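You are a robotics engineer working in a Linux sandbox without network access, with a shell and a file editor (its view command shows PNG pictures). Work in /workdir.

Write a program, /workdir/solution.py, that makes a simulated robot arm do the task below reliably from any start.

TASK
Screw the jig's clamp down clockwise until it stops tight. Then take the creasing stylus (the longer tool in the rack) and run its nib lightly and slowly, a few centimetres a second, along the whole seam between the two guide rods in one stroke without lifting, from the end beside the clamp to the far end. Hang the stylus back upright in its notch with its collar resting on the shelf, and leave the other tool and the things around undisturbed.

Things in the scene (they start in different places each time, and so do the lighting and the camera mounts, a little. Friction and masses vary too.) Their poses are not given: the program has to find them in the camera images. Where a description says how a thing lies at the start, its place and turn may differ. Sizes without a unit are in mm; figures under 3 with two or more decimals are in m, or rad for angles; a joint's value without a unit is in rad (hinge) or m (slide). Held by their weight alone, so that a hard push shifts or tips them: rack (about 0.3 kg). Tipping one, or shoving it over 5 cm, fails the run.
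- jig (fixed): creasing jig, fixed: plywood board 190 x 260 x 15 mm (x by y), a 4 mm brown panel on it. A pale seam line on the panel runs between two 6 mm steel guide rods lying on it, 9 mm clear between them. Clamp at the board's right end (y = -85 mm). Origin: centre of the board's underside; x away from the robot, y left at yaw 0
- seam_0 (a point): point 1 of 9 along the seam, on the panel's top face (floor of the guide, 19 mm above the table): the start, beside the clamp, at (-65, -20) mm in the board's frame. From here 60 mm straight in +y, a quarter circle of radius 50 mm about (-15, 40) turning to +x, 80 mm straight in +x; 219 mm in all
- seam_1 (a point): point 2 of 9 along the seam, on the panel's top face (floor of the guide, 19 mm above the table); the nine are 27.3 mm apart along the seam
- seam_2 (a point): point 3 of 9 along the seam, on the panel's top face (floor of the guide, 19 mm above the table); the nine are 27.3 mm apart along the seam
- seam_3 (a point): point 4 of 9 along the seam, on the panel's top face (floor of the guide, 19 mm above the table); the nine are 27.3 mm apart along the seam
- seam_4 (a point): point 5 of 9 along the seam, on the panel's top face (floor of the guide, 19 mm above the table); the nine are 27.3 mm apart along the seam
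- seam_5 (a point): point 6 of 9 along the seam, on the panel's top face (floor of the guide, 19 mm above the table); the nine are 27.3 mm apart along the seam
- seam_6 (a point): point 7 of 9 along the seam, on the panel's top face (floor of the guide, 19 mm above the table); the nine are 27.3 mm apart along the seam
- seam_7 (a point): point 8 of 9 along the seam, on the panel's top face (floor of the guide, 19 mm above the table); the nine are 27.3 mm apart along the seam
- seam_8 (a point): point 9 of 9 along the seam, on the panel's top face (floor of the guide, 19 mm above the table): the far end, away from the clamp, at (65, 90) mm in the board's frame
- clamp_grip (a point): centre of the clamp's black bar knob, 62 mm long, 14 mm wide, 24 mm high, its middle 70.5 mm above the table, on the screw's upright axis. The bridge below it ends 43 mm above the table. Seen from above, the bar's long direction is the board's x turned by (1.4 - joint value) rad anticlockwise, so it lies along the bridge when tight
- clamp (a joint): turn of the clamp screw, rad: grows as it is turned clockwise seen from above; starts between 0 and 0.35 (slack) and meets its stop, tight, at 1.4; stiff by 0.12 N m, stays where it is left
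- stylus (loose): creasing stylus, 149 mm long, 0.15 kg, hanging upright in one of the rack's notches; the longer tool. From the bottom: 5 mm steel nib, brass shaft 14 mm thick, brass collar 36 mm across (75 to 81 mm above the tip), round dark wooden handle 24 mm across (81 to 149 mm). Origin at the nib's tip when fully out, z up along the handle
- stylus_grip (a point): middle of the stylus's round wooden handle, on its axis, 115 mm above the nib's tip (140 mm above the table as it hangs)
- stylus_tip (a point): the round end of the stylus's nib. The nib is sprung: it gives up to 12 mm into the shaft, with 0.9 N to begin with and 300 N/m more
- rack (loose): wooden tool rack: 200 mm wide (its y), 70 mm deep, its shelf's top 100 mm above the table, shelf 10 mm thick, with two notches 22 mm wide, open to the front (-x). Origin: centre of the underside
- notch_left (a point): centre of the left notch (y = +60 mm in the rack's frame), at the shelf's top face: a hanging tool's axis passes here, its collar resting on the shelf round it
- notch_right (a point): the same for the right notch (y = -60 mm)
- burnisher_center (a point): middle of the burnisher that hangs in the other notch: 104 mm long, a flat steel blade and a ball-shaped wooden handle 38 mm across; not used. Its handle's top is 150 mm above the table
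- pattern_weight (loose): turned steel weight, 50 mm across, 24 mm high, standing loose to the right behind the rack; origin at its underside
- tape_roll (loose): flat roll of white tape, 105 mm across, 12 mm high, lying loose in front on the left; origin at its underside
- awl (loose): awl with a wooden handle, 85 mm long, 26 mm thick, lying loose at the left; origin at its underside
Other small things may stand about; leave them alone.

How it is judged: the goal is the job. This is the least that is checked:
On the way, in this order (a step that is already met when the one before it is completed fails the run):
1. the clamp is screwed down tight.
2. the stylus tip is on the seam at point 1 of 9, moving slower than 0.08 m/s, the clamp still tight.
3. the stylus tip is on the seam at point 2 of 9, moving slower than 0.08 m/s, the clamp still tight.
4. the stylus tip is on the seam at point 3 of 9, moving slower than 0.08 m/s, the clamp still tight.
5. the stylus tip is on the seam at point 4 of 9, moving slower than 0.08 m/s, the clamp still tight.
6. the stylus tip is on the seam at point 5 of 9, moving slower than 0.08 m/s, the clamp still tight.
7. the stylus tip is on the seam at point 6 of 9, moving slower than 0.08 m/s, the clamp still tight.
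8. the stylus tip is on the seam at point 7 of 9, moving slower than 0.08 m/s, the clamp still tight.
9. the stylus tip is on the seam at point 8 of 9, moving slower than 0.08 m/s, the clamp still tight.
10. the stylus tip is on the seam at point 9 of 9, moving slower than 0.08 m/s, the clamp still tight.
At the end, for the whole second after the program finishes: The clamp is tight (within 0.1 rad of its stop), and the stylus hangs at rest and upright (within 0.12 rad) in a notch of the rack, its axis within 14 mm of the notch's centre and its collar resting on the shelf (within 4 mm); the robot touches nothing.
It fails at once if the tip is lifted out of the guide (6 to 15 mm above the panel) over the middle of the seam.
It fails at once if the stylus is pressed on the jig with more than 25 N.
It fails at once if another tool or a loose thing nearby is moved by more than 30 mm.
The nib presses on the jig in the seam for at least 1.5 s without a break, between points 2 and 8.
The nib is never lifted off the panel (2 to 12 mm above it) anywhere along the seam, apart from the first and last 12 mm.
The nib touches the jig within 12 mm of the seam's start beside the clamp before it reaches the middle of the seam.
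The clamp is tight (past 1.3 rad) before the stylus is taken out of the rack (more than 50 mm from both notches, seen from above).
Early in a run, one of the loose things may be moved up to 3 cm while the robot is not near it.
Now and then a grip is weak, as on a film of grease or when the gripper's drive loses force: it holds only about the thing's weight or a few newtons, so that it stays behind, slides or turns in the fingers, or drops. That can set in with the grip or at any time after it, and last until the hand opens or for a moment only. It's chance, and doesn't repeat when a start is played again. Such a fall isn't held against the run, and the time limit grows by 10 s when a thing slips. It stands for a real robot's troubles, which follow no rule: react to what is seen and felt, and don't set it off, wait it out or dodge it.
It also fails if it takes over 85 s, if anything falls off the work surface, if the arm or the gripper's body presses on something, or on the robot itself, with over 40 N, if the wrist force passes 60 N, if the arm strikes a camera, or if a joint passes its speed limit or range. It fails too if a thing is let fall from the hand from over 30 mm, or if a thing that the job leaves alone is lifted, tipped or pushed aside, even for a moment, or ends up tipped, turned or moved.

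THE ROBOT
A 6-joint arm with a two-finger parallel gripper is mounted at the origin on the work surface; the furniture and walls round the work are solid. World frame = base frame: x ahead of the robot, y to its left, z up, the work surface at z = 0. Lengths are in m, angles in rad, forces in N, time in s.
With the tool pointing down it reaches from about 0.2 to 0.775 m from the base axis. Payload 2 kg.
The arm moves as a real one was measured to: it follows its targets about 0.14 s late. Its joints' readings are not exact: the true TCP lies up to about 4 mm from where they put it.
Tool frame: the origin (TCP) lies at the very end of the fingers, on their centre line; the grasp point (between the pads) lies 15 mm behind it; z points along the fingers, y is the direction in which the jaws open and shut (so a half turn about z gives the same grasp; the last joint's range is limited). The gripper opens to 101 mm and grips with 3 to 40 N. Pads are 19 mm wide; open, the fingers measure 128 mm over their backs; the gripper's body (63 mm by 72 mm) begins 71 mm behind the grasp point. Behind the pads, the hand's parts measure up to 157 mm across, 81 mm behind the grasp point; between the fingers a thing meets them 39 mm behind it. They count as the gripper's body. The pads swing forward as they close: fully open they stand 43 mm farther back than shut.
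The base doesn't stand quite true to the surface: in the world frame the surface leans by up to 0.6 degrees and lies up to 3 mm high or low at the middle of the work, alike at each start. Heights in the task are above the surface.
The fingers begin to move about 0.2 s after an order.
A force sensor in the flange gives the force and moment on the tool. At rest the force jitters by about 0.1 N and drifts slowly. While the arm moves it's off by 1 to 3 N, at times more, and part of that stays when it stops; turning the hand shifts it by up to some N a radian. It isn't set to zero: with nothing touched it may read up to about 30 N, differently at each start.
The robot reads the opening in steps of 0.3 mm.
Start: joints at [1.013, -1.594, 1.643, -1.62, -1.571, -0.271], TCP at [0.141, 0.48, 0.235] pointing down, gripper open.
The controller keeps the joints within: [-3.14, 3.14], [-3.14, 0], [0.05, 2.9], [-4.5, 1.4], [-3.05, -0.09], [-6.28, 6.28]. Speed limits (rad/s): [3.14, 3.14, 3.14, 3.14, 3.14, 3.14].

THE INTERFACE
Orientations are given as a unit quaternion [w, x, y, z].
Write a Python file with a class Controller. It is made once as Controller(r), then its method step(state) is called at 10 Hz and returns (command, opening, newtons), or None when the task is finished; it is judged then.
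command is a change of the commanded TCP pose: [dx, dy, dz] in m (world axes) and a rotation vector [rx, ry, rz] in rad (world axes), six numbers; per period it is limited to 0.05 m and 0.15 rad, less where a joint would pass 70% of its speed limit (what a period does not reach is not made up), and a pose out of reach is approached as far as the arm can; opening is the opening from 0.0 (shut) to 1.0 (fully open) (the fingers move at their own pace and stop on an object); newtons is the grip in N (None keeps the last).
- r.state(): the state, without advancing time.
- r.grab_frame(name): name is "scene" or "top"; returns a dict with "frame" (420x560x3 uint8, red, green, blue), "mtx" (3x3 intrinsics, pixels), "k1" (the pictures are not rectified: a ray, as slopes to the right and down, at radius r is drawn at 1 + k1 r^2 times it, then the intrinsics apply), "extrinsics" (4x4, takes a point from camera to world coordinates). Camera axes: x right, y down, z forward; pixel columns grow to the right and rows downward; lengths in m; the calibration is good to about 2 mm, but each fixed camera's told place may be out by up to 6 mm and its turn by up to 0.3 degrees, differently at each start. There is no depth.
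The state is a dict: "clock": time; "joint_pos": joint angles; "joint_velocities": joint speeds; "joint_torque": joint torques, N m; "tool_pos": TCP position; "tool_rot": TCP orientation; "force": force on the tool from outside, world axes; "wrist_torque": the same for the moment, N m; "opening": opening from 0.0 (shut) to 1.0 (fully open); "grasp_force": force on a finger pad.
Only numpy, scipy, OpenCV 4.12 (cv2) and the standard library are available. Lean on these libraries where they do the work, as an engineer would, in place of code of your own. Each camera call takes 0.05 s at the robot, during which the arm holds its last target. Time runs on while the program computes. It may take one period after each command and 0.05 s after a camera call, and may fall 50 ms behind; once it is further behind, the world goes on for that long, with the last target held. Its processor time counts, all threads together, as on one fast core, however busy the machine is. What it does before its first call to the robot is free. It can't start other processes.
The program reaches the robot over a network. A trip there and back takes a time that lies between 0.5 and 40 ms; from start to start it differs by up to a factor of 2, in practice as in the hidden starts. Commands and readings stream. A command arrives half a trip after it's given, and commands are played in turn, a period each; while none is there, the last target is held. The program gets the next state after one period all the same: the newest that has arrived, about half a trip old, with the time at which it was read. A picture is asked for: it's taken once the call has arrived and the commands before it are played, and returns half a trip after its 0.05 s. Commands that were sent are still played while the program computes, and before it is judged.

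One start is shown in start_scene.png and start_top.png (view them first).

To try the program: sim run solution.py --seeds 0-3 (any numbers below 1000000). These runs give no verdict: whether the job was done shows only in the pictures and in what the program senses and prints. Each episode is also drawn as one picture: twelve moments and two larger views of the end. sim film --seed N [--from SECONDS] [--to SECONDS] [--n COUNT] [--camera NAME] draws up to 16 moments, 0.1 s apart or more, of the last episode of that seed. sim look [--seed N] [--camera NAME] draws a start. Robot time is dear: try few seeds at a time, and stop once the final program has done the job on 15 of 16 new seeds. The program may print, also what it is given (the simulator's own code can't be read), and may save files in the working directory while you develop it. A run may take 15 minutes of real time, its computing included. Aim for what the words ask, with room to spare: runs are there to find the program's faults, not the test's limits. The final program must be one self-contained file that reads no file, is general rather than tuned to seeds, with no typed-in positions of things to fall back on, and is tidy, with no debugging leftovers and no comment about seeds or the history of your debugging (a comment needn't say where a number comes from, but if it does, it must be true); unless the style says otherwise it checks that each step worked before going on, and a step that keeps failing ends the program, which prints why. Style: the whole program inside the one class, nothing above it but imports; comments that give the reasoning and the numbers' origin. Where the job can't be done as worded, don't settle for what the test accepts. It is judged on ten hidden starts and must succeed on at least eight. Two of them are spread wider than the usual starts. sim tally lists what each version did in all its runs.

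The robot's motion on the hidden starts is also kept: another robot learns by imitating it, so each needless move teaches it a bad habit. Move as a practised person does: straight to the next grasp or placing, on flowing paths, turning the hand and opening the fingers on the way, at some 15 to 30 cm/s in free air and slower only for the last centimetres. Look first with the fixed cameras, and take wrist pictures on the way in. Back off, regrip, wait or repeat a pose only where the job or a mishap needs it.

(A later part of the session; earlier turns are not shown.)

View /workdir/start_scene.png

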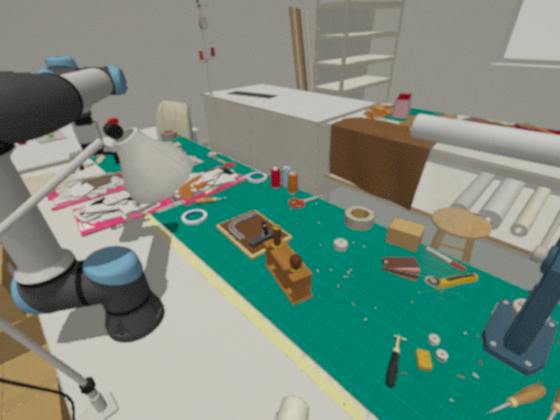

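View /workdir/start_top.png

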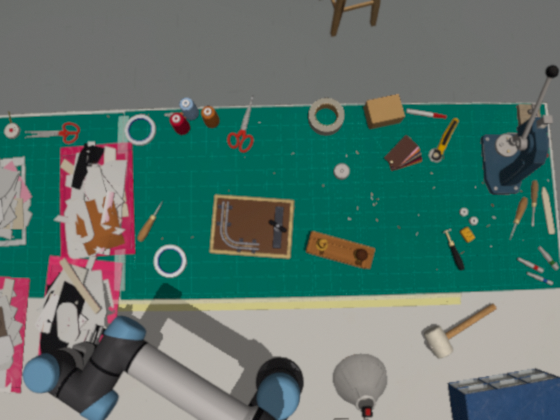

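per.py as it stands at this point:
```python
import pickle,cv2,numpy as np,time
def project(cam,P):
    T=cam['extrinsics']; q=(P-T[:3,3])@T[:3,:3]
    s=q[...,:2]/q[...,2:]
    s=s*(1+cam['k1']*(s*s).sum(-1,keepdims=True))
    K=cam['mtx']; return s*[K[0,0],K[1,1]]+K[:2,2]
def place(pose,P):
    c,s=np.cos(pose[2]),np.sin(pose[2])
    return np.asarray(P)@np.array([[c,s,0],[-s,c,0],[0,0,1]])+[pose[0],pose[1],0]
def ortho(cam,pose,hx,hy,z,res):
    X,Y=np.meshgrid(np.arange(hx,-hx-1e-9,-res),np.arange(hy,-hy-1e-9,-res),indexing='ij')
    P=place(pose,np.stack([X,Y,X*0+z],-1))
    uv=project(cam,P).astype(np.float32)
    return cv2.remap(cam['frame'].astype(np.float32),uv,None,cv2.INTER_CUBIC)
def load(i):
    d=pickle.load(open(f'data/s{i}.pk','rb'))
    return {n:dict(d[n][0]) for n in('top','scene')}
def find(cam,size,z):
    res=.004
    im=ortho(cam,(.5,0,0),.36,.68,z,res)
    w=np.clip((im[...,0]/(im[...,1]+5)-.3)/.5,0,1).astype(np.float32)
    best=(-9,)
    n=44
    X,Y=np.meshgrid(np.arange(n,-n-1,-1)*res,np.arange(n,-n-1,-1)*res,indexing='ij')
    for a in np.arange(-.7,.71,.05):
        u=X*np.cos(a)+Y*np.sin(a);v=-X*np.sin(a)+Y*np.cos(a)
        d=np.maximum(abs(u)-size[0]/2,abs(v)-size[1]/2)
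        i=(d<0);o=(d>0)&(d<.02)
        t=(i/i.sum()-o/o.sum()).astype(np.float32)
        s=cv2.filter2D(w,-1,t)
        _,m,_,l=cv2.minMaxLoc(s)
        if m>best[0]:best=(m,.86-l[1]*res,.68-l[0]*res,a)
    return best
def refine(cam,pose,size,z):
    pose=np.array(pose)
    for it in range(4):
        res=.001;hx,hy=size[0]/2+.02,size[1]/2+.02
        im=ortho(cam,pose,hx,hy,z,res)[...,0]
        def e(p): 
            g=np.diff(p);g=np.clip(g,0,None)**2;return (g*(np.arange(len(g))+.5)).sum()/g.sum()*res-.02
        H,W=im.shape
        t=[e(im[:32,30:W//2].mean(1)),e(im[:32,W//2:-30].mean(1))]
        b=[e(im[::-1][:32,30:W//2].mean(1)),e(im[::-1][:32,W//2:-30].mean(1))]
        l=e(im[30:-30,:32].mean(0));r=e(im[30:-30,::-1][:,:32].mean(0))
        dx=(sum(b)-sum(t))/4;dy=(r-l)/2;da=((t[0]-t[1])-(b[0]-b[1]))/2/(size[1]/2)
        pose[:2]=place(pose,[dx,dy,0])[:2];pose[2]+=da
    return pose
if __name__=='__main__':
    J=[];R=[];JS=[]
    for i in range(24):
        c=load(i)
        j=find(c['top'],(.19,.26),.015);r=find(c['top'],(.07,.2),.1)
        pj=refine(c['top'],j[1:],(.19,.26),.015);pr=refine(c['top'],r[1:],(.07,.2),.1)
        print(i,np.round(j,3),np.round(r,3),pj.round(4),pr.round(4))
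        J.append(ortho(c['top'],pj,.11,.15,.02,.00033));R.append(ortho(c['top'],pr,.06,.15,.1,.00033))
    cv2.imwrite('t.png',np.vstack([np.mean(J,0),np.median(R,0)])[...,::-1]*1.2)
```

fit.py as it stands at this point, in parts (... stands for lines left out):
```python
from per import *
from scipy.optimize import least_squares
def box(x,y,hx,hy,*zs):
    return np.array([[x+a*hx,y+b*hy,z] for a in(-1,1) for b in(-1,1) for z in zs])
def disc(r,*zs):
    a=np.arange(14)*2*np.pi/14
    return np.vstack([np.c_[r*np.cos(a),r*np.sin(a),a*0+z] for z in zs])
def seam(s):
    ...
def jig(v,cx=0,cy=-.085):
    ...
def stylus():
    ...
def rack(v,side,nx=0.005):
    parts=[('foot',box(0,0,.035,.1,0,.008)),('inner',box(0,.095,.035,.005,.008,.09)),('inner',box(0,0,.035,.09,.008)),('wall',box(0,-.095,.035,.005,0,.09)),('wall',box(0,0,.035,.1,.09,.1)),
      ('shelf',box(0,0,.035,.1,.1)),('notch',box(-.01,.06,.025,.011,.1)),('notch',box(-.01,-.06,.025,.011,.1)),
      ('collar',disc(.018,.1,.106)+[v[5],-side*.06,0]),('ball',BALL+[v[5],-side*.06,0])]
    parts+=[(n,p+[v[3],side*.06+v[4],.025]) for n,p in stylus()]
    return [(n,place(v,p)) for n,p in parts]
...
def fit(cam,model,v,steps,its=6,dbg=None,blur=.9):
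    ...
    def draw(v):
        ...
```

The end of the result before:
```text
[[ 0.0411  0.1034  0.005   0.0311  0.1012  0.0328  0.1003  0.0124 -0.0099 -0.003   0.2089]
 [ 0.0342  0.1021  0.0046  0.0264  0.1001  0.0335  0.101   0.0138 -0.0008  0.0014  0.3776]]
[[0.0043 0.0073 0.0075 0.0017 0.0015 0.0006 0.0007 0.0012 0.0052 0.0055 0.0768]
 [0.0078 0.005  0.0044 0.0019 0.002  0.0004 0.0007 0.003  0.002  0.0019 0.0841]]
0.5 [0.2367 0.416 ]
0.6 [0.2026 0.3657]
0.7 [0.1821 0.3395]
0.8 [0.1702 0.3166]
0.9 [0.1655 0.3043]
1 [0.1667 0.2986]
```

```bash
cd /workdir; cat > exp1.py <<'E'
import sys; sys.path.insert(0,'/workdir')
E
python3 - <<'E'
per=open('/workdir/per.py').read().split("if __name__")[0]
fit=open('/workdir/fit.py').read().split("if __name__")[0].replace("from per import *","")
fit=fit.replace("('foot',box(0,0,.035,.1,0,.008)),('inner',box(0,.095,.035,.005,.008,.09)),('inner',box(0,0,.035,.09,.008)),('wall',box(0,-.095,.035,.005,0,.09))","('wall',box(0,0,.039,.102,0,.006)),('foot',box(0,0,.039,.102,.006)),('inner',box(0,0,.033,.09,.006)),('inner',box(0,.095,.029,.005,.006,.09)),('wall',box(0,-.095,.029,.005,.006,.09))")
open('/workdir/base.py','w').write(per+fit+'''
from scipy.spatial.transform import Rotation as Ro
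from scipy.interpolate import CubicSpline
class Base:
    def __init__(s,r):
        s.r=r;s.g=s.run();s.log=[];s.tag='';s.frames=[];s.op=1;s.N=10
    def step(s,st):
        s.st=st
        if not s.log:
            s.p=st['tool_pos'].copy();s.R=Ro.from_quat(st['tool_rot'],scalar_first=True)
            m=s.R.as_matrix();s.yaw=np.arctan2(m[1,1],m[0,1])
        p,R=s.p.copy(),s.R
        s.log.append(dict(st,p=p,yaw=s.yaw,tag=s.tag))
        try: next(s.g)
        except StopIteration:
            pickle.dump((s.log,s.frames),open('/workdir/logs/%d.pk'%time.time_ns(),'wb'));return None
        s.R=Ro.from_euler('z',s.yaw)*Ro.from_rotvec(np.array([1,1,0])*np.pi/2**.5)
        return np.r_[s.p-p,(s.R*R.inv()).as_rotvec()],s.op,s.N
    def snap(s):
        s.frames.append((s.tag,s.st,s.r.grab_frame('scene'),s.r.grab_frame('top')))
    def move(s,pts,yaw,T):
        P=np.vstack([s.p,pts]);d=np.r_[0,np.cumsum(np.linalg.norm(np.diff(P,axis=0),axis=1)+1e-6)]
        c=CubicSpline(d/d[-1],P,bc_type='natural');y0=s.yaw;n=round(T*10)
        for k in range(1,n+1):
            u=k/n;u=u*u*(3-2*u);s.p=c(u);s.yaw=y0+(yaw-y0)*u;yield
    def wait(s,n):
        for k in range(n):yield
    def look(s):
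        t=s.r.grab_frame('top')
        j=find(t,(.19,.26),.015);r=find(t,(.07,.2),.1)
        s.jig=fit(t,jig,[*j[1:],1.22],[.001,.001,.01,.05],8)[0]
        rs=[-np.percentile(ortho(t,place(r[1:],[0,k*.06,0])[:2].tolist()+[0],.009,.009,.16,.003)@[0,1,-1],50) for k in(1,-1)]
        s.side=1 if rs[0]<rs[1] else -1
        s.rack=fit(t,lambda v:rack(np.r_[v,0,0,0],s.side),r[1:],[.001,.001,.01],10)[0]
        print(s.jig,s.rack,s.side)
''')
E
mkdir -p logs; cat base.py > exp1.py; cat >> exp1.py <<'E'
class Controller(Base):
    def run(s):
        s.look()
        k=place(s.jig,[0,-.085,.057]);a=s.jig[2]+s.jig[3]-np.pi/2
        s.op=.5;s.tag='go'
        yield from s.move([k+[0,0,.07]],a,2.5)
        yield from s.move([k],a,.8)
        s.tag='rest';yield from s.wait(5)
        s.tag='close';s.op=0;s.N=8;yield from s.wait(15)
        s.tag='centre'
        F0=[l for l in s.log if l['tag']=='rest'][-1]['force']
        def adm(g):
            F=(s.st['force']-F0)*[1,1,0];n=np.linalg.norm(F)
            return F/n*min(max(n-1.5,0)*g,.001)
        for i in range(20):
            s.p=s.p+adm(.0001);yield
        s.tag='turn';s.N=20
        T0=s.st['wrist_torque'][2]
        for i in range(45):
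            s.p=s.p+adm(.00005);s.yaw-=.06 if s.yaw>s.jig[2]-np.pi/2+.15 else .015
            yield
            if abs(s.st['wrist_torque'][2]-T0)>.6:break
        s.tag='end';yield from s.wait(6)
        print('knob',(s.p-k)*1000,s.yaw-s.jig[2]+np.pi/2)
        s.op=.5;s.tag='open';yield from s.wait(10)
        s.snap()
E
sim run exp1.py --seeds 0-1
cat > show.py <<'E'
import pickle,sys,glob,numpy as np
from scipy.spatial.transform import Rotation as Ro
np.set_printoptions(precision=2,suppress=True,linewidth=220,floatmode='fixed',sign=' ')
L,F=pickle.load(open(sorted(glob.glob('logs/*'))[int(sys.argv[1])],'rb'))
t0,t1=float(sys.argv[2]),float(sys.argv[3])
for l in L:
    if t0<=l['clock']<=t1:
        m=Ro.from_quat(l['tool_rot'],scalar_first=True).as_matrix()
        print('%5.2f %-7s'%(l['clock'],l['tag']),l['p']*1000,(l['tool_pos']-l['p'])*1000,'%.3f %.3f'%(l['yaw'],np.arctan2(m[1,1],m[0,1])),'F',l['force']-L[0]['force'],'T',(l['wrist_torque']-L[0]['wrist_torque'])*10,'w%.1f g%.1f'%(l['opening']*101,l['grasp_force']))
E
python3 show.py -2 0 99; python3 show.py -1 4 99
```

```text
seed 0: ran (14.74 s, 0.24 s of it while the program computed)
  peaks (forces smoothed over 0.04 s; joint_speed as a share of its limit): {'wrist_N': 14.46, 'joint_speed': 0.3}
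  printed:
    [ 0.52986138  0.06147495 -0.29298855  1.21562918] [ 0.44065077 -0.23336469  0.0214656 ] -1
    knob [ 1.28336801e+00 -5.94606659e+00 -6.93889390e-15] -0.20937081558212056
seed 1: ran (13.97 s, 0.18 s of it while the program computed)
  peaks (forces smoothed over 0.04 s; joint_speed as a share of its limit): {'wrist_N': 24.48, 'joint_speed': 0.27}
  printed:
    [0.59246999 0.13158679 0.16583256 1.22615379] [ 0.38736187 -0.24198696 -0.08592533] 1
    knob [ 1.20826380e+01 -8.21986004e+00 -6.93889390e-15] -0.0938462116937091
seed 0 drawn, picture: /workdir/pics/film_26_0.png
seed 1 drawn, picture: /workdir/pics/film_26_1.png
2 run
 0.00         [ 141.43  479.57  234.99] [ 0.00  0.00  0.00] -0.287 -0.287 F [ 0.00  0.00  0.00] T [ 0.00  0.00  0.00] w101.0 g0.0
 0.40 go      [ 143.13  477.24  234.48] [-1.56  2.19  0.48] -0.288 -0.287 F [-0.16  0.20  0.51] T [ 0.26  0.19  0.02] w101.0 g0.0
 0.50 go      [ 148.05  470.49  233.03] [-5.28  7.26  1.56] -0.293 -0.288 F [-0.55  0.36 -0.27] T [ 0.52  0.51  0.08] w101.0 g0.0
 0.60 go      [ 155.89  459.72  230.70] [-9.50 13.12  2.82] -0.301 -0.291 F [-1.15  0.40 -0.35] T [ 0.75  0.58  0.02] w96.2 g0.0
 0.70 go      [ 166.40  445.30  227.58] [-13.52  18.75   4.06] -0.312 -0.298 F [-1.84  0.79 -0.28] T [ 0.84  0.62 -0.09] w86.9 g0.0
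 0.80 go      [ 179.28  427.62  223.76] [-17.12  23.88   5.20] -0.324 -0.307 F [-1.20  1.26 -0.64] T [ 0.80  0.49 -0.03] w74.3 g0.0
 0.90 go      [ 194.25  407.07  219.31] [-20.29  28.47   6.23] -0.339 -0.318 F [-0.91  0.34 -0.56] T [ 0.77  0.50 -0.03] w59.0 g0.0
 1.00 go      [ 211.04  384.02  214.33] [-23.04  32.51   7.15] -0.356 -0.332 F [-0.39  0.99 -1.25] T [ 0.66  0.67  0.09] w50.6 g0.0
 1.10 go      [ 229.37  358.86  208.89] [-25.36  35.98   7.92] -0.374 -0.348 F [ 0.03  0.72 -0.77] T [ 0.59  0.30  0.04] w50.6 g0.0
 1.20 go      [ 248.95  331.98  203.08] [-27.30  38.89   8.53] -0.394 -0.365 F [ 1.60  1.89 -1.05] T [ 0.32  0.06 -0.16] w50.6 g0.0
 1.30 go      [ 269.52  303.75  196.98] [-28.84  41.26   9.03] -0.414 -0.384 F [-1.58  0.32 -0.49] T [ 0.45  0.36 -0.01] w50.6 g0.0
 1.40 go      [ 290.78  274.57  190.67] [-29.99  43.07   9.37] -0.435 -0.404 F [ 0.45  2.82 -0.91] T [ 0.42  0.12 -0.06] w50.6 g0.0
 1.50 go      [ 312.46  244.81  184.23] [-30.76  44.34   9.60] -0.457 -0.425 F [ 0.99  2.28 -0.29] T [ 0.26  0.06 -0.11] w50.6 g0.0
 1.60 go      [ 334.28  214.86  177.76] [-31.16  45.04   9.69] -0.478 -0.446 F [ 1.15  1.94 -0.33] T [ 0.04 -0.28 -0.17] w50.6 g0.0
 1.70 go      [ 355.96  185.10  171.32] [-31.18  45.15   9.66] -0.500 -0.468 F [ 0.89 -0.14 -0.36] T [-0.28 -0.08  0.02] w50.6 g0.0
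 1.80 go      [ 377.23  155.91  165.01] [-30.82  44.67   9.54] -0.521 -0.489 F [ 0.48  0.10 -0.78] T [-0.58 -0.53 -0.07] w50.6 g0.0
 1.90 go      [ 397.79  127.69  158.91] [-30.05  43.57   9.34] -0.541 -0.511 F [ 2.42 -1.03 -0.24] T [-0.70 -0.47 -0.10] w50.6 g0.0
 2.00 go      [ 417.38  100.80  153.10] [-28.92  41.83   9.00] -0.561 -0.531 F [ 1.43 -0.46 -0.32] T [-0.48 -0.50 -0.09] w50.6 g0.0
 2.10 go      [ 435.70   75.64  147.66] [-27.37  39.48   8.55] -0.579 -0.551 F [ 1.42 -0.63  0.59] T [-0.81 -0.44  0.01] w50.6 g0.0
 2.20 go      [ 452.49   52.60  142.67] [-25.43  36.53   7.93] -0.596 -0.570 F [-0.02 -0.44 -0.31] T [-0.35 -0.61 -0.11] w50.6 g0.0
 2.30 go      [ 467.47   32.04  138.23] [-23.06  32.98   7.19] -0.611 -0.587 F [ 2.09  0.95  0.53] T [-0.69 -0.78 -0.16] w50.6 g0.0
 2.40 go      [ 480.35   14.36  134.41] [-20.27  28.85   6.31] -0.623 -0.603 F [ 2.61 -0.67 -1.51] T [-0.96 -1.04 -0.11] w50.6 g0.0
 2.50 go      [490.85  -0.05 131.29] [-17.06  24.14   5.28] -0.634 -0.617 F [ 2.21 -1.08 -0.97] T [-1.11 -1.30 -0.17] w50.6 g0.0
 2.60 go      [498.70 -10.82 128.96] [-13.42  18.88   4.12] -0.642 -0.628 F [ 2.35 -1.98 -0.90] T [-1.36 -1.21 -0.02] w50.6 g0.0
 2.70 go      [503.61 -17.57 127.50] [-9.35 13.07  2.82] -0.646 -0.637 F [ 2.70 -0.49 -1.70] T [-1.37 -1.19 -0.07] w50.6 g0.0
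 2.80 go      [505.31 -19.90 127.00] [-4.84  6.70  1.39] -0.648 -0.644 F [ 3.78 -1.58 -1.23] T [-1.47 -1.29 -0.14] w50.6 g0.0
 2.90 go      [505.31 -19.90 123.99] [-1.52  2.08  3.22] -0.648 -0.647 F [ 3.78 -1.45  0.09] T [-1.14 -1.20 -0.13] w50.6 g0.0
 3.00 go      [505.31 -19.90 116.06] [-0.29  0.47  8.80] -0.648 -0.648 F [ 2.83 -1.75  0.26] T [-0.66 -1.15 -0.10] w50.6 g0.0
 3.10 go      [505.31 -19.90 104.85] [  0.08   0.07  14.17] -0.648 -0.648 F [ 3.59 -0.14  0.73] T [-0.79 -0.91 -0.09] w50.6 g0.0
 3.20 go      [505.31 -19.90  92.00] [ 0.18 -0.03 17.62] -0.648 -0.648 F [ 2.20 -1.55  0.21] T [-0.69 -0.70  0.10] w50.6 g0.0
 3.30 go      [505.31 -19.90  79.15] [ 0.19 -0.04 18.77] -0.648 -0.648 F [ 2.68 -1.30 -0.90] T [-0.60 -0.69 -0.10] w50.6 g0.0
 3.40 go      [505.31 -19.90  67.94] [ 0.15 -0.03 17.49] -0.648 -0.648 F [ 1.72 -1.23  0.51] T [-0.43 -0.44 -0.14] w50.6 g0.0
 3.50 go      [505.31 -19.90  60.01] [ 0.06 -0.01 13.78] -0.648 -0.648 F [ 3.23 -0.07 -0.93] T [-0.40 -0.65 -0.01] w50.6 g0.0
 3.60 go      [505.31 -19.90  57.00] [-0.06  0.01  7.62] -0.648 -0.648 F [ 2.11 -1.26 -1.91] T [-0.80 -0.69 -0.05] w50.6 g0.0
 3.70 rest    [505.31 -19.90  57.00] [-0.09  0.03  2.44] -0.648 -0.648 F [ 2.71 -0.91 -0.53] T [-0.52 -0.83 -0.05] w50.6 g0.0
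 3.80 rest    [505.31 -19.90  57.00] [-0.09  0.04  0.56] -0.648 -0.648 F [ 2.86 -1.26 -0.30] T [-0.69 -0.79 -0.20] w50.6 g0.0
 3.90 rest    [505.31 -19.90  57.00] [-0.03  0.01  0.14] -0.648 -0.648 F [ 2.84 -1.68 -0.35] T [-0.72 -0.60 -0.07] w50.6 g0.0
 4.00 rest    [505.31 -19.90  57.00] [-0.01  0.02  0.03] -0.648 -0.648 F [ 2.21 -0.88 -0.19] T [-0.60 -0.65 -0.01] w50.6 g0.0
 4.10 rest    [505.31 -19.90  57.00] [-0.00  0.01  0.02] -0.648 -0.648 F [ 2.44 -1.22  0.02] T [-0.56 -0.64 -0.13] w50.6 g0.0
 4.20 close   [505.31 -19.90  57.00] [ 0.00  0.00  0.02] -0.648 -0.648 F [ 2.50 -0.87  0.18] T [-0.44 -0.67 -0.31] w50.6 g0.0
 4.30 close   [505.31 -19.90  57.00] [-0.00 -0.00  0.00] -0.648 -0.648 F [ 2.59 -0.92  0.18] T [-0.63 -0.71 -0.07] w50.6 g0.0
 4.40 close   [505.31 -19.90  57.00] [-0.00  0.01  0.01] -0.648 -0.648 F [ 2.31 -0.90  0.07] T [-0.64 -0.85 -0.04] w41.3 g0.0
 4.50 close   [505.31 -19.90  57.00] [-0.01  0.01  0.00] -0.648 -0.648 F [ 2.77 -0.96  0.02] T [-0.64 -0.70 -0.15] w28.5 g0.0
 4.60 close   [505.31 -19.90  57.00] [-0.09  0.10  0.06] -0.648 -0.648 F [-0.96  0.60  5.45] T [ 3.89 11.24 -0.18] w18.9 g8.8
 4.70 close   [505.31 -19.90  57.00] [-0.11  0.11  0.11] -0.648 -0.648 F [-0.60  0.50  4.04] T [ 3.37  8.79 -0.22] w18.9 g8.7
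 4.80 close   [505.31 -19.90  57.00] [-0.10  0.12  0.11] -0.648 -0.648 F [-0.21  0.35  3.80] T [ 3.32  8.74 -0.16] w18.9 g8.7
 4.90 close   [505.31 -19.90  57.00] [-0.10  0.11  0.10] -0.648 -0.648 F [-0.33  0.39  3.77] T [ 3.31  8.69 -0.13] w18.9 g8.7
 5.00 close   [505.31 -19.90  57.00] [-0.11  0.11  0.10] -0.648 -0.648 F [-0.59  0.34  4.13] T [ 3.24  8.75 -0.20] w18.9 g8.7
 5.10 close   [505.31 -19.90  57.00] [-0.11  0.12  0.10] -0.648 -0.648 F [-0.41  0.08  3.81] T [ 3.32  8.77 -0.04] w18.9 g8.7
 5.20 close   [505.31 -19.90  57.00] [-0.11  0.12  0.10] -0.648 -0.648 F [-0.70  0.27  3.62] T [ 3.24  8.69 -0.23] w18.9 g8.7
 5.30 close   [505.31 -19.90  57.00] [-0.11  0.11  0.11] -0.648 -0.648 F [-0.30  0.40  3.70] T [ 3.31  8.73 -0.13] w18.9 g8.7
 5.40 close   [505.31 -19.90  57.00] [-0.12  0.12  0.10] -0.648 -0.648 F [-0.58  0.37  3.74] T [ 3.38  8.78 -0.15] w18.9 g8.7
 5.50 close   [505.31 -19.90  57.00] [-0.10  0.11  0.11] -0.648 -0.648 F [-0.67  0.12  3.57] T [ 3.34  8.83 -0.25] w18.9 g8.7
 5.60 close   [505.31 -19.90  57.00] [-0.11  0.12  0.10] -0.648 -0.648 F [-0.68 -0.31  3.73] T [ 3.42  8.75 -0.17] w18.9 g8.7
 5.70 centre  [505.14 -19.85  57.00] [ 0.05  0.06  0.10] -0.648 -0.648 F [-0.61  0.34  3.80] T [ 3.28  8.30 -0.17] w18.9 g8.7
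 5.80 centre  [504.97 -19.77  57.00] [ 0.18 -0.01  0.12] -0.648 -0.648 F [ 0.52  0.07  3.00] T [ 2.53  5.41 -0.07] w18.9 g8.6
 5.90 centre  [504.91 -19.72  57.00] [ 0.20 -0.01  0.14] -0.648 -0.648 F [ 1.80 -0.40  2.42] T [ 1.39  1.57 -0.17] w18.9 g8.5
 6.00 centre  [504.91 -19.72  57.00] [ 0.17  0.01  0.15] -0.648 -0.648 F [ 3.00 -0.49  1.93] T [ 0.87 -0.60 -0.10] w18.9 g8.5
 6.10 centre  [504.91 -19.72  57.00] [ 0.15  0.03  0.14] -0.648 -0.648 F [ 2.81 -0.15  1.74] T [ 0.89 -1.52 -0.06] w18.9 g8.5
 6.20 centre  [504.91 -19.72  57.00] [ 0.15  0.03  0.15] -0.648 -0.648 F [ 2.91 -0.35  1.61] T [ 1.02 -1.56  0.01] w18.9 g8.5
 6.30 centre  [504.91 -19.72  57.00] [ 0.15  0.03  0.15] -0.648 -0.648 F [ 2.75 -0.46  1.48] T [ 0.91 -1.56 -0.12] w18.9 g8.5
 6.40 centre  [504.91 -19.72  57.00] [ 0.16  0.02  0.15] -0.648 -0.648 F [ 2.76 -0.64  1.38] T [ 0.93 -1.60 -0.02] w18.9 g8.5
 6.50 centre  [504.91 -19.72  57.00] [ 0.16  0.03  0.14] -0.648 -0.648 F [ 3.09 -0.13  1.51] T [ 1.05 -1.75 -0.16] w18.9 g8.5
 6.60 centre  [504.91 -19.72  57.00] [ 0.16  0.02  0.15] -0.648 -0.648 F [ 2.96 -0.56  1.58] T [ 1.03 -1.66 -0.19] w18.9 g8.5
 6.70 centre  [504.91 -19.72  57.00] [ 0.15  0.03  0.15] -0.648 -0.648 F [ 2.84 -0.38  1.46] T [ 1.04 -1.64 -0.04] w18.9 g8.5
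 6.80 centre  [504.91 -19.72  57.00] [ 0.16  0.04  0.15] -0.648 -0.648 F [ 2.90 -0.27  1.81] T [ 1.16 -1.67 -0.10] w18.9 g8.5
 6.90 centre  [504.91 -19.72  57.00] [ 0.16  0.03  0.15] -0.648 -0.648 F [ 2.57 -0.74  1.79] T [ 1.12 -1.60 -0.10] w18.9 g8.5
 7.00 centre  [504.91 -19.72  57.00] [ 0.15  0.03  0.14] -0.648 -0.648 F [ 2.83  0.06  1.47] T [ 0.97 -1.62 -0.15] w18.9 g8.5
 7.10 centre  [504.91 -19.72  57.00] [ 0.16  0.03  0.15] -0.648 -0.648 F [ 2.84 -0.10  1.45] T [ 1.12 -1.65 -0.14] w18.9 g8.5
 7.20 centre  [504.91 -19.72  57.00] [ 0.15  0.03  0.14] -0.648 -0.648 F [ 2.89 -0.15  1.29] T [ 1.01 -1.70 -0.08] w18.9 g8.5
 7.30 centre  [504.91 -19.72  57.00] [ 0.16  0.03  0.15] -0.648 -0.648 F [ 2.94 -0.27  1.48] T [ 1.15 -1.56 -0.14] w18.9 g8.5
 7.40 centre  [504.91 -19.72  57.00] [ 0.15  0.03  0.15] -0.648 -0.648 F [ 2.91 -0.52  1.55] T [ 1.02 -1.54 -0.08] w18.9 g8.5
 7.50 centre  [504.91 -19.72  57.00] [ 0.17  0.03  0.16] -0.648 -0.648 F [ 2.98 -0.70  1.53] T [ 1.07 -1.58 -0.04] w18.9 g8.5
 7.60 centre  [504.91 -19.72  57.00] [ 0.15  0.02  0.15] -0.648 -0.648 F [ 2.80 -0.48  1.59] T [ 1.00 -1.72 -0.11] w18.9 g8.5
 7.70 turn    [504.91 -19.72  57.00] [ 0.19  0.01  0.32] -0.708 -0.653 F [ 1.65  0.18  4.62] T [ 2.09  3.08  0.26] w17.7 g22.9
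 7.80 turn    [504.90 -19.72  57.00] [ 0.27 -0.05  0.33] -0.768 -0.688 F [ 3.55 -0.35  4.06] T [-0.16 -0.47  1.17] w17.7 g22.8
 7.90 turn    [504.90 -19.72  57.00] [ 0.35 -0.11  0.35] -0.828 -0.741 F [ 5.00 -1.16  3.24] T [-2.72 -4.88  1.19] w17.7 g22.7
 8.00 turn    [504.96 -19.71  57.00] [ 0.40 -0.21  0.35] -0.888 -0.799 F [ 5.77 -3.23  2.08] T [-5.73 -8.85  1.28] w17.7 g22.6
 8.10 turn    [505.06 -19.78  57.00] [ 0.41 -0.26  0.37] -0.948 -0.859 F [ 8.34 -3.66  1.22] T [ -8.35 -12.25   1.23] w17.7 g22.5
 8.20 turn    [505.29 -19.87  57.00] [ 0.29 -0.30  0.37] -1.008 -0.919 F [ 7.90 -5.43  0.87] T [-10.90 -13.17   1.30] w17.7 g22.5
 8.30 turn    [505.50 -20.03  57.00] [ 0.24 -0.31  0.38] -1.068 -0.979 F [ 8.70 -6.66  0.85] T [-12.86 -11.63   1.34] w17.7 g22.5
 8.40 turn    [505.76 -20.26  57.00] [ 0.12 -0.29  0.36] -1.128 -1.039 F [ 7.25 -7.21  1.71] T [-13.93  -8.75   1.31] w17.7 g22.6
 8.50 turn    [505.95 -20.50  57.00] [ 0.06 -0.24  0.34] -1.188 -1.099 F [ 7.58 -6.91  1.99] T [-13.99  -5.48   1.11] w17.7 g22.7
 8.60 turn    [506.16 -20.73  57.00] [-0.01 -0.22  0.35] -1.248 -1.159 F [ 6.63 -8.90  2.25] T [-14.06  -1.95   1.15] w17.7 g22.7
 8.70 turn    [506.33 -21.04  57.00] [-0.06 -0.12  0.33] -1.308 -1.219 F [ 5.25 -8.44  4.29] T [-13.00   2.03   1.21] w17.7 g22.8
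 8.80 turn    [506.44 -21.33  57.00] [-0.08 -0.04  0.31] -1.368 -1.279 F [ 5.22 -7.85  4.33] T [-11.56   4.93   1.04] w17.7 g22.9
 8.90 turn    [506.55 -21.60  57.00] [-0.11 -0.02  0.30] -1.428 -1.339 F [ 3.86 -8.91  4.77] T [-10.34   7.44   0.97] w17.7 g23.0
 9.00 turn    [506.61 -21.91  57.00] [-0.10  0.06  0.30] -1.488 -1.399 F [ 3.10 -9.12  6.68] T [-9.34  9.63  1.02] w17.7 g23.0
 9.10 turn    [506.64 -22.23  57.00] [-0.09  0.14  0.29] -1.548 -1.459 F [ 2.87 -8.33  5.87] T [-7.69 11.00  0.97] w17.7 g23.1
 9.20 turn    [506.65 -22.51  57.00] [-0.08  0.19  0.29] -1.608 -1.519 F [ 3.45 -9.25  6.64] T [-6.16 11.80  0.87] w17.7 g23.1
 9.30 turn    [506.70 -22.83  57.00] [-0.10  0.28  0.29] -1.668 -1.579 F [ 3.26 -8.81  6.54] T [-4.67 12.59  0.91] w17.7 g23.1
 9.40 turn    [506.73 -23.14  57.00] [-0.14  0.35  0.28] -1.728 -1.639 F [ 1.78 -8.85  7.57] T [-3.03 14.18  0.94] w17.7 g23.2
 9.50 turn    [506.70 -23.45  57.00] [-0.12  0.42  0.27] -1.743 -1.695 F [ 2.23 -8.09  7.27] T [-0.80 15.58  0.75] w17.7 g23.2
 9.60 turn    [506.69 -23.71  57.00] [-0.13  0.51  0.25] -1.758 -1.728 F [ 2.22 -8.14  9.21] T [  2.62  16.53   0.61] w17.7 g23.3
 9.70 turn    [506.69 -23.98  57.00] [-0.13  0.66  0.26] -1.773 -1.749 F [ 1.88 -7.34  8.62] T [  6.33  16.85   0.75] w17.7 g23.3
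 9.80 turn    [506.66 -24.22  57.00] [-0.13  0.77  0.25] -1.788 -1.765 F [ 1.91 -5.74  9.11] T [ 10.18  17.14   0.61] w17.7 g23.4
 9.90 turn    [506.65 -24.37  57.00] [-0.12  0.82  0.25] -1.803 -1.780 F [ 1.29 -4.68  9.77] T [ 13.38  17.45   0.60] w17.7 g23.4
10.00 turn    [506.61 -24.47  57.00] [-0.10  0.84  0.25] -1.818 -1.795 F [ 1.45 -4.77  9.42] T [ 15.44  17.38   0.53] w17.7 g23.4
10.10 turn    [506.58 -24.57  57.00] [-0.09  0.88  0.25] -1.833 -1.810 F [ 2.00 -3.60 10.20] T [ 17.13  16.76   0.54] w17.7 g23.4
10.20 turn    [506.58 -24.62  57.00] [-0.10  0.85  0.25] -1.848 -1.825 F [ 1.82 -3.75  9.09] T [ 17.62  16.65   0.57] w17.7 g23.4
10.30 turn    [506.56 -24.67  57.00] [-0.10  0.84  0.25] -1.863 -1.840 F [ 2.36 -4.45  9.80] T [ 17.92  16.44   0.42] w17.7 g23.4
10.40 turn    [506.56 -24.76  57.00] [-0.12  0.89  0.24] -1.878 -1.855 F [ 1.67 -3.47  9.61] T [ 18.14  16.70   0.53] w17.7 g23.4
10.50 turn    [506.55 -24.80  57.00] [-0.11  0.87  0.25] -1.893 -1.870 F [ 1.80 -3.39  9.86] T [ 18.47  17.15   0.43] w17.7 g23.4
10.60 turn    [506.54 -24.84  57.00] [-0.11  0.86  0.24] -1.908 -1.885 F [ 2.24 -4.07 10.13] T [ 18.24  17.09   1.54] w17.7 g23.4
10.70 turn    [506.53 -24.90  57.00] [-0.12  0.87  0.25] -1.923 -1.900 F [ 2.72 -4.42 10.00] T [ 17.86  16.40   2.30] w17.7 g23.4
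10.80 turn    [506.54 -24.99  57.00] [-0.14  0.91  0.23] -1.938 -1.915 F [ 1.15 -4.70  9.68] T [ 18.09  17.07   3.32] w17.7 g23.4
10.90 turn    [506.50 -25.09  57.00] [-0.12  0.96  0.23] -1.953 -1.930 F [ 1.72 -4.16  9.83] T [ 18.54  17.53   4.14] w17.7 g23.4
11.00 turn    [506.48 -25.17  57.00] [-0.05  0.95  0.23] -1.968 -1.945 F [ 3.17 -4.45  7.30] T [ 18.10  13.99   4.11] w17.7 g23.4
11.10 turn    [506.50 -25.25  57.00] [-0.03  0.94  0.23] -1.983 -1.960 F [ 3.01 -5.90  6.91] T [ 17.23  11.33   4.33] w17.7 g23.3
11.20 turn    [506.52 -25.41  57.00] [-0.01  1.02  0.23] -1.998 -1.975 F [ 2.72 -4.72  6.42] T [ 17.81  11.12   4.27] w17.7 g23.3
11.30 turn    [506.53 -25.51  57.00] [-0.05  1.03  0.19] -2.013 -1.990 F [ 3.72 -5.79  6.85] T [ 16.98   7.51   4.17] w17.7 g23.3
11.40 turn    [506.57 -25.67  57.00] [-0.05  1.12  0.20] -2.028 -2.005 F [ 2.81 -4.73  7.39] T [ 19.71  10.75   4.45] w17.7 g23.4
11.50 turn    [506.58 -25.77  57.00] [-0.04  1.13  0.19] -2.043 -2.020 F [ 3.06 -3.95  5.93] T [ 20.94  10.35   4.89] w17.7 g24.4
11.60 turn    [506.60 -25.83  57.00] [-0.11  1.19  0.16] -2.058 -2.035 F [ 2.00 -2.99  8.28] T [ 23.25  13.13   5.78] w17.7 g26.3
11.70 turn    [506.60 -25.85  57.00] [-0.11  1.18  0.15] -2.073 -2.049 F [ 2.18 -3.11  7.65] T [ 23.45  13.08   7.10] w17.7 g28.9
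11.80 end     [506.60 -25.85  57.00] [-0.14  1.21  0.14] -2.073 -2.063 F [ 2.22 -2.11  8.46] T [ 24.59  14.71   8.08] w17.7 g31.5
11.90 end     [506.60 -25.85  57.00] [-0.15  1.21  0.15] -2.073 -2.069 F [ 2.46 -2.55  7.51] T [ 24.03  14.20   8.73] w17.7 g32.8
12.00 end     [506.60 -25.85  57.00] [-0.16  1.21  0.15] -2.073 -2.071 F [ 2.23 -2.34  7.72] T [ 23.92  14.21   9.15] w17.7 g33.1
12.10 end     [506.60 -25.85  57.00] [-0.16  1.23  0.15] -2.073 -2.071 F [ 1.78 -2.64  7.60] T [ 24.35  15.32   8.56] w17.7 g33.1
12.20 end     [506.60 -25.85  57.00] [-0.17  1.22  0.15] -2.073 -2.071 F [ 2.09 -2.32  7.96] T [ 24.34  15.22   8.69] w17.7 g33.1
12.30 end     [506.60 -25.85  57.00] [-0.17  1.23  0.15] -2.073 -2.071 F [ 1.70 -2.17  7.61] T [ 24.29  15.35   8.58] w17.7 g33.1
12.40 open    [506.60 -25.85  57.00] [-0.17  1.24  0.14] -2.073 -2.071 F [ 1.77 -2.24  8.06] T [ 24.39  15.46   8.64] w17.7 g33.1
12.50 open    [506.60 -25.85  57.00] [-0.16  1.24  0.15] -2.073 -2.071 F [ 2.13 -2.42  8.09] T [ 24.44  15.34   8.56] w17.7 g33.1
12.60 open    [506.60 -25.85  57.00] [-0.10  0.28 -0.01] -2.073 -2.073 F [  7.66 -12.11   0.13] T [-4.61 -1.34 -0.56] w27.0 g0.0
12.70 open    [506.60 -25.85  57.00] [ 0.01  0.03  0.02] -2.073 -2.073 F [  7.08 -12.08  -0.39] T [-4.26 -0.98 -0.58] w39.5 g0.0
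12.80 open    [506.60 -25.85  57.00] [-0.00  0.02  0.01] -2.073 -2.073 F [  7.01 -11.86  -0.19] T [-4.32 -1.04 -0.52] w50.3 g0.0
12.90 open    [506.60 -25.85  57.00] [ 0.00  0.01  0.01] -2.073 -2.073 F [  7.12 -11.81  -0.17] T [-4.33 -1.20 -0.47] w50.6 g0.0
13.00 open    [506.60 -25.85  57.00] [-0.00  0.00 -0.00] -2.073 -2.073 F [  7.12 -12.15  -0.55] T [-4.33 -0.99 -0.44] w50.6 g0.0
13.10 open    [506.60 -25.85  57.00] [-0.00  0.00  0.00] -2.073 -2.073 F [  7.06 -12.12  -0.79] T [-4.34 -1.10 -0.69] w50.6 g0.0
13.20 open    [506.60 -25.85  57.00] [-0.00  0.00  0.01] -2.073 -2.073 F [  7.19 -12.03  -0.24] T [-4.43 -1.14 -0.56] w50.6 g0.0
13.30 open    [506.60 -25.85  57.00] [ 0.00  0.00  0.01] -2.073 -2.073 F [  6.92 -12.42  -0.92] T [-4.39 -1.14 -0.49] w50.6 g0.0
 4.04 rest    [ 606.50   47.75   57.00] [-0.00 -0.01 -0.00] -0.179 -0.179 F [ 0.26  1.90 -0.42] T [-0.14 -0.12 -0.02] w50.6 g0.0
 4.14 close   [ 606.50   47.75   57.00] [ 0.00 -0.00 -0.00] -0.179 -0.179 F [ 0.41  1.99 -0.53] T [-0.30 -0.13  0.10] w50.6 g0.0
 4.24 close   [ 606.50   47.75   57.00] [-0.01 -0.00 -0.01] -0.179 -0.179 F [ 0.51  2.04 -0.41] T [-0.26 -0.08 -0.01] w50.6 g0.0
 4.34 close   [ 606.50   47.75   57.00] [-0.00 -0.01 -0.00] -0.179 -0.179 F [ 0.46  1.73 -1.00] T [-0.10 -0.24  0.15] w41.3 g0.0
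 4.44 close   [ 606.50   47.75   57.00] [ 1.16 -0.25  0.77] -0.179 -0.179 F [ 9.70 -1.05  8.60] T [ -5.60 -31.49   0.72] w29.1 g4.3
 4.54 close   [ 606.50   47.75   57.00] [ 2.28 -0.48  1.66] -0.179 -0.179 F [13.78 -1.29  5.92] T [ -6.35 -43.81   0.70] w24.3 g6.1
 4.64 close   [ 606.50   47.75   57.00] [ 2.29 -0.49  1.66] -0.179 -0.179 F [13.85 -1.26  6.27] T [ -6.06 -43.43   0.52] w24.3 g6.1
 4.74 close   [ 606.50   47.75   57.00] [ 2.28 -0.48  1.66] -0.179 -0.179 F [14.22 -1.45  6.12] T [ -6.14 -43.54   0.65] w24.3 g6.1
 4.84 close   [ 606.50   47.75   57.00] [ 2.29 -0.48  1.66] -0.179 -0.179 F [13.94 -1.40  5.99] T [ -6.12 -43.48   0.57] w24.3 g6.1
 4.94 close   [ 606.50   47.75   57.00] [ 2.28 -0.49  1.65] -0.179 -0.179 F [14.44 -0.93  6.16] T [ -6.08 -43.52   0.62] w24.3 g6.1
 5.04 close   [ 606.50   47.75   57.00] [ 2.28 -0.48  1.65] -0.179 -0.179 F [13.78 -1.14  6.44] T [ -6.12 -43.34   0.44] w24.3 g6.1
 5.14 close   [ 606.50   47.75   57.00] [ 2.28 -0.48  1.66] -0.179 -0.179 F [13.99 -1.46  6.30] T [ -6.10 -43.45   0.49] w24.3 g6.1
 5.24 close   [ 606.50   47.75   57.00] [ 2.28 -0.47  1.65] -0.179 -0.179 F [13.42 -1.23  6.23] T [ -6.12 -43.57   0.67] w24.3 g6.1
 5.34 close   [ 606.50   47.75   57.00] [ 2.29 -0.48  1.67] -0.179 -0.179 F [13.99 -1.20  6.14] T [ -6.15 -43.47   0.59] w24.3 g6.1
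 5.44 close   [ 606.50   47.75   57.00] [ 2.28 -0.48  1.66] -0.179 -0.179 F [14.08 -1.27  6.56] T [ -6.09 -43.48   0.66] w24.3 g6.1
 5.54 close   [ 606.50   47.75   57.00] [ 2.28 -0.48  1.66] -0.179 -0.179 F [14.19 -0.97  6.52] T [ -6.11 -43.43   0.73] w24.3 g6.1
 5.64 centre  [ 607.48   47.55   57.00] [ 1.34 -0.28  1.64] -0.179 -0.179 F [13.22 -1.08  6.30] T [ -5.86 -41.12   0.43] w24.3 g5.8
 5.74 centre  [ 608.46   47.33   57.00] [ 0.94 -0.17  1.74] -0.179 -0.179 F [11.85 -0.64  9.41] T [ -5.39 -38.89   0.67] w23.1 g5.9
 5.84 centre  [ 609.43   47.11   57.00] [ 0.95 -0.15  1.93] -0.179 -0.179 F [11.87 -0.89 11.75] T [ -4.85 -37.42   0.51] w21.3 g6.2
 5.94 centre  [ 610.40   46.88   57.00] [ 1.04 -0.12  2.13] -0.179 -0.179 F [ 10.48   0.21  13.77] T [ -4.30 -36.51   0.64] w18.9 g6.9
 6.04 centre  [ 611.28   46.73   57.00] [ 1.22 -0.17  2.31] -0.179 -0.179 F [ 9.40 -0.03 15.42] T [ -3.11 -31.22   0.52] w16.8 g7.9
 6.14 centre  [ 612.05   46.57   57.00] [ 0.84 -0.07  2.20] -0.179 -0.179 F [  2.76   1.23  19.17] T [ -1.19 -11.23   0.32] w16.8 g10.7
 6.24 centre  [ 612.15   46.54   57.00] [ 1.04 -0.10  2.15] -0.179 -0.179 F [-2.36  1.75 22.62] T [ 0.53  5.54  0.01] w16.8 g12.9
 6.34 centre  [ 612.04   46.54   57.00] [ 1.28 -0.11  2.14] -0.179 -0.179 F [-4.77  2.41 23.45] T [ 1.10 11.47 -0.09] w16.8 g13.6
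 6.44 centre  [ 611.69   46.57   57.00] [ 1.62 -0.14  2.14] -0.179 -0.179 F [-4.26  2.29 23.22] T [ 1.27 11.11 -0.07] w16.8 g13.5
 6.54 centre  [ 611.38   46.60   57.00] [ 1.84 -0.17  2.16] -0.179 -0.179 F [-2.60  2.15 22.14] T [ 1.07  5.52 -0.10] w16.8 g12.9
 6.64 centre  [ 611.25   46.61   57.00] [ 1.87 -0.17  2.19] -0.179 -0.179 F [-0.32  2.02 21.07] T [ 0.80 -0.86 -0.02] w16.8 g12.1
 6.74 centre  [ 611.25   46.61   57.00] [ 1.79 -0.16  2.20] -0.179 -0.179 F [  0.93   1.97  20.50] T [ 0.83 -4.84  0.23] w16.8 g11.6
 6.84 centre  [ 611.25   46.61   57.00] [ 1.78 -0.17  2.21] -0.179 -0.179 F [  1.02   1.97  20.14] T [ 0.71 -6.04  0.09] w16.8 g11.5
 6.94 centre  [ 611.25   46.61   57.00] [ 1.77 -0.17  2.21] -0.179 -0.179 F [  1.73   2.35  20.04] T [ 0.90 -6.29  0.27] w16.8 g11.5
 7.04 centre  [ 611.25   46.61   57.00] [ 1.77 -0.16  2.21] -0.179 -0.179 F [  1.48   2.20  20.13] T [ 0.89 -6.35  0.14] w16.8 g11.5
 7.14 centre  [ 611.25   46.61   57.00] [ 1.77 -0.16  2.20] -0.179 -0.179 F [  1.65   1.96  20.22] T [ 0.83 -6.36  0.22] w16.8 g11.5
 7.24 centre  [ 611.25   46.61   57.00] [ 1.77 -0.16  2.21] -0.179 -0.179 F [  1.68   2.17  19.94] T [ 0.97 -6.27  0.27] w16.8 g11.5
 7.34 centre  [ 611.25   46.61   57.00] [ 1.77 -0.17  2.20] -0.179 -0.179 F [  1.57   2.51  20.14] T [ 0.92 -6.25  0.17] w16.8 g11.5
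 7.44 centre  [ 611.25   46.61   57.00] [ 1.77 -0.17  2.21] -0.179 -0.179 F [  1.20   1.90  20.39] T [ 0.90 -6.23  0.19] w16.8 g11.5
 7.54 centre  [ 611.25   46.61   57.00] [ 1.77 -0.17  2.21] -0.179 -0.179 F [  1.44   1.94  20.11] T [ 0.81 -6.18  0.13] w16.8 g11.5
 7.64 turn    [ 611.25   46.61   57.00] [ 2.26 -0.27  2.58] -0.239 -0.183 F [  5.82   1.22  22.18] T [  0.33 -15.59   0.15] w14.4 g18.2
 7.74 turn    [ 611.45   46.59   57.00] [ 2.27 -0.16  2.62] -0.299 -0.219 F [ 10.22   1.48  22.38] T [  3.46 -30.13   1.90] w14.1 g17.4
 7.84 turn    [ 611.88   46.57   57.00] [ 2.28 -0.16  2.68] -0.359 -0.272 F [ 10.64   2.46  18.36] T [  1.00 -35.19   2.47] w14.1 g17.7
 7.94 turn    [ 612.32   46.60   57.00] [ 2.29 -0.26  2.69] -0.419 -0.330 F [13.14 -0.06 18.63] T [ -0.55 -39.28   2.23] w14.1 g17.8
 8.04 turn    [ 612.89   46.51   57.00] [ 2.19 -0.25  2.69] -0.479 -0.389 F [11.51 -0.38 17.27] T [ -2.44 -40.93   2.42] w14.1 g17.6
 8.14 turn    [ 613.38   46.41   57.00] [ 2.22 -0.32  2.71] -0.539 -0.449 F [12.47 -0.26 18.04] T [ -4.47 -40.18   2.27] w14.1 g17.5
 8.24 turn    [ 613.92   46.32   57.00] [ 2.17 -0.42  2.70] -0.599 -0.509 F [10.36 -1.25 16.88] T [ -6.81 -39.22   2.46] w14.1 g17.3
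 8.34 turn    [ 614.35   46.18   57.00] [ 2.22 -0.52  2.69] -0.659 -0.570 F [11.01 -3.92 17.25] T [ -9.94 -38.13   2.14] w14.1 g17.2
 8.44 turn    [ 614.82   45.93   57.00] [ 2.22 -0.57  2.71] -0.719 -0.630 F [ 9.69 -3.75 16.83] T [-13.06 -37.49   2.33] w14.1 g17.1
 8.54 turn    [ 615.23   45.68   57.00] [ 2.26 -0.61  2.71] -0.779 -0.690 F [ 9.10 -4.38 17.15] T [-15.03 -36.68   2.20] w14.1 g17.0
 8.64 turn    [ 615.61   45.41   57.00] [ 2.30 -0.65  2.72] -0.839 -0.750 F [ 8.19 -5.48 17.71] T [-16.52 -36.24   2.25] w14.1 g16.9
 8.74 turn    [ 615.95   45.09   57.00] [ 2.35 -0.68  2.72] -0.899 -0.810 F [ 9.14 -6.10 17.29] T [-18.18 -36.36   2.34] w14.1 g16.7
 8.84 turn    [ 616.34   44.74   57.00] [ 2.35 -0.70  2.73] -0.959 -0.870 F [ 8.68 -7.28 18.40] T [-19.51 -36.94   2.15] w14.1 g17.1
 8.94 turn    [ 616.71   44.34   57.00] [ 2.33 -0.69  2.72] -1.019 -0.930 F [ 7.11 -6.78 16.67] T [-20.76 -35.98   2.08] w14.1 g17.0
 9.04 turn    [ 617.01   43.96   57.00] [ 2.38 -0.72  2.72] -1.079 -0.990 F [ 7.52 -7.22 17.10] T [-21.57 -34.65   2.00] w14.1 g16.9
 9.14 turn    [ 617.32   43.57   57.00] [ 2.38 -0.76  2.73] -1.139 -1.050 F [ 6.42 -7.06 18.99] T [-22.67 -34.06   2.08] w14.1 g16.8
 9.24 turn    [ 617.59   43.18   57.00] [ 2.39 -0.83  2.73] -1.199 -1.110 F [ 6.13 -6.92 18.41] T [-24.03 -32.51   2.04] w14.1 g16.8
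 9.34 turn    [ 617.84   42.80   57.00] [ 2.40 -0.92  2.73] -1.259 -1.170 F [ 4.41 -8.43 18.88] T [-25.62 -31.31   1.98] w14.1 g16.8
 9.44 turn    [ 618.02   42.36   57.00] [ 2.44 -0.92  2.73] -1.274 -1.227 F [ 3.92 -8.53 19.58] T [-26.61 -29.38   1.69] w14.1 g16.7
 9.54 turn    [ 618.18   41.91   57.00] [ 2.42 -0.80  2.72] -1.289 -1.260 F [ 2.86 -6.33 19.92] T [-23.28 -26.28   1.58] w14.1 g16.5
 9.64 turn    [ 618.29   41.57   57.00] [ 2.41 -0.72  2.73] -1.304 -1.280 F [ 1.89 -5.88 20.64] T [-19.09 -23.51   1.54] w14.1 g16.4
 9.74 turn    [ 618.35   41.25   57.00] [ 2.40 -0.61  2.71] -1.319 -1.296 F [ 1.35 -4.47 22.27] T [-15.60 -21.31   1.44] w14.1 g16.3
 9.84 turn    [ 618.40   41.01   57.00] [ 2.42 -0.54  2.72] -1.334 -1.312 F [ 0.23 -3.86 21.76] T [-12.75 -20.13   1.19] w14.1 g16.1
 9.94 turn    [ 618.39   40.79   57.00] [ 2.46 -0.50  2.72] -1.349 -1.327 F [-0.25 -3.13 20.84] T [-10.87 -19.83   1.19] w14.1 g16.0
10.04 turn    [ 618.38   40.62   57.00] [ 2.50 -0.46  2.73] -1.364 -1.342 F [ 1.15 -3.21 21.49] T [ -9.30 -20.49   0.98] w14.1 g15.9
10.14 turn    [ 618.41   40.43   57.00] [ 2.49 -0.43  2.73] -1.379 -1.357 F [ 1.59 -2.90 21.81] T [ -8.35 -21.50   1.11] w14.1 g15.8
10.24 turn    [ 618.45   40.27   57.00] [ 2.46 -0.41  2.72] -1.394 -1.372 F [ 1.26 -2.15 21.31] T [ -7.66 -21.62   1.13] w14.1 g15.8
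10.34 turn    [ 618.49   40.14   57.00] [ 2.46 -0.43  2.72] -1.409 -1.387 F [ 1.37 -2.03 21.27] T [ -7.07 -21.38   1.02] w14.1 g15.7
10.44 turn    [ 618.52   40.01   57.00] [ 2.47 -0.43  2.74] -1.424 -1.402 F [ 1.07 -1.63 22.35] T [ -6.86 -21.26   1.02] w14.1 g15.7
10.54 turn    [ 618.55   39.91   57.00] [ 2.47 -0.46  2.73] -1.439 -1.417 F [ 0.31 -1.36 20.91] T [ -7.04 -20.85   1.03] w14.1 g15.7
10.64 turn    [ 618.55   39.82   57.00] [ 2.49 -0.50  2.72] -1.454 -1.432 F [ 0.58 -2.09 20.99] T [ -7.47 -20.80   1.03] w14.1 g15.7
10.74 turn    [ 618.56   39.70   57.00] [ 2.50 -0.46  2.73] -1.469 -1.446 F [ 1.01 -1.73 21.36] T [ -7.06 -21.11   2.31] w14.1 g18.7
10.84 turn    [ 618.58   39.59   57.00] [ 2.49 -0.41  2.73] -1.484 -1.461 F [ 0.51 -0.70 21.69] T [ -5.91 -21.02   4.60] w14.1 g24.3
10.94 turn    [ 618.58   39.53   57.00] [ 2.50 -0.41  2.75] -1.499 -1.476 F [-0.03 -0.34 22.00] T [ -5.74 -19.52   6.98] w14.1 g29.8
11.04 end     [ 618.58   39.53   57.00] [ 2.49 -0.43  2.76] -1.499 -1.490 F [-0.38 -0.51 21.70] T [ -5.47 -19.67   9.34] w14.1 g35.7
11.14 end     [ 618.58   39.53   57.00] [ 2.48 -0.46  2.77] -1.499 -1.496 F [-0.19 -0.23 21.36] T [ -5.76 -19.10  10.01] w14.1 g38.1
11.24 end     [ 618.58   39.53   57.00] [ 2.48 -0.45  2.77] -1.499 -1.497 F [-0.62 -0.36 21.31] T [ -5.73 -19.27  10.31] w14.1 g38.8
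11.34 end     [ 618.58   39.53   57.00] [ 2.49 -0.45  2.77] -1.499 -1.498 F [-0.68 -0.79 21.38] T [ -5.72 -19.28  10.42] w14.1 g39.0
11.44 end     [ 618.58   39.53   57.00] [ 2.49 -0.46  2.77] -1.499 -1.498 F [-0.27 -1.02 21.72] T [ -5.81 -19.30  10.46] w14.1 g39.0
11.54 end     [ 618.58   39.53   57.00] [ 2.49 -0.46  2.77] -1.499 -1.498 F [-0.56 -0.52 21.66] T [ -5.70 -19.38  10.48] w14.1 g39.0
11.64 open    [ 618.58   39.53   57.00] [ 2.49 -0.45  2.78] -1.499 -1.498 F [-0.12 -0.74 21.60] T [ -5.75 -19.39  10.44] w14.1 g39.0
11.74 open    [ 618.58   39.53   57.00] [ 2.48 -0.45  2.75] -1.499 -1.498 F [-0.11 -0.72 21.77] T [ -5.84 -19.33  10.52] w14.1 g39.0
11.84 open    [ 618.58   39.53   57.00] [ 1.64  0.85  1.80] -1.499 -1.498 F [-4.38  7.81  9.85] T [28.60 -8.31 -0.89] w23.1 g4.2
11.94 open    [ 618.58   39.53   57.00] [ 0.03  0.09  0.18] -1.499 -1.499 F [-6.53 -0.31  0.18] T [ 0.22  0.53 -0.58] w36.0 g0.0
12.04 open    [ 618.58   39.53   57.00] [ 0.00  0.01  0.01] -1.499 -1.499 F [-5.97 -0.33  0.40] T [ 0.25  0.48 -0.54] w48.8 g0.0
12.14 open    [ 618.58   39.53   57.00] [ 0.01 -0.01  0.00] -1.499 -1.499 F [-6.69 -0.13  0.01] T [ 0.30  0.52 -0.69] w50.6 g0.0
12.24 open    [ 618.58   39.53   57.00] [-0.00 -0.01  0.00] -1.499 -1.499 F [-6.33 -0.34  0.46] T [ 0.34  0.32 -0.52] w50.6 g0.0
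12.34 open    [ 618.58   39.53   57.00] [-0.00 -0.00 -0.01] -1.499 -1.499 F [-6.39 -0.34 -0.05] T [ 0.43  0.42 -0.69] w50.6 g0.0
12.44 open    [ 618.58   39.53   57.00] [-0.00 -0.01 -0.01] -1.499 -1.499 F [-6.11 -0.27  0.39] T [ 0.27  0.38 -0.59] w50.6 g0.0
12.54 open    [ 618.58   39.53   57.00] [ 0.01 -0.01 -0.01] -1.499 -1.499 F [-6.48 -0.18  0.01] T [ 0.25  0.46 -0.51] w50.6 g0.0
```

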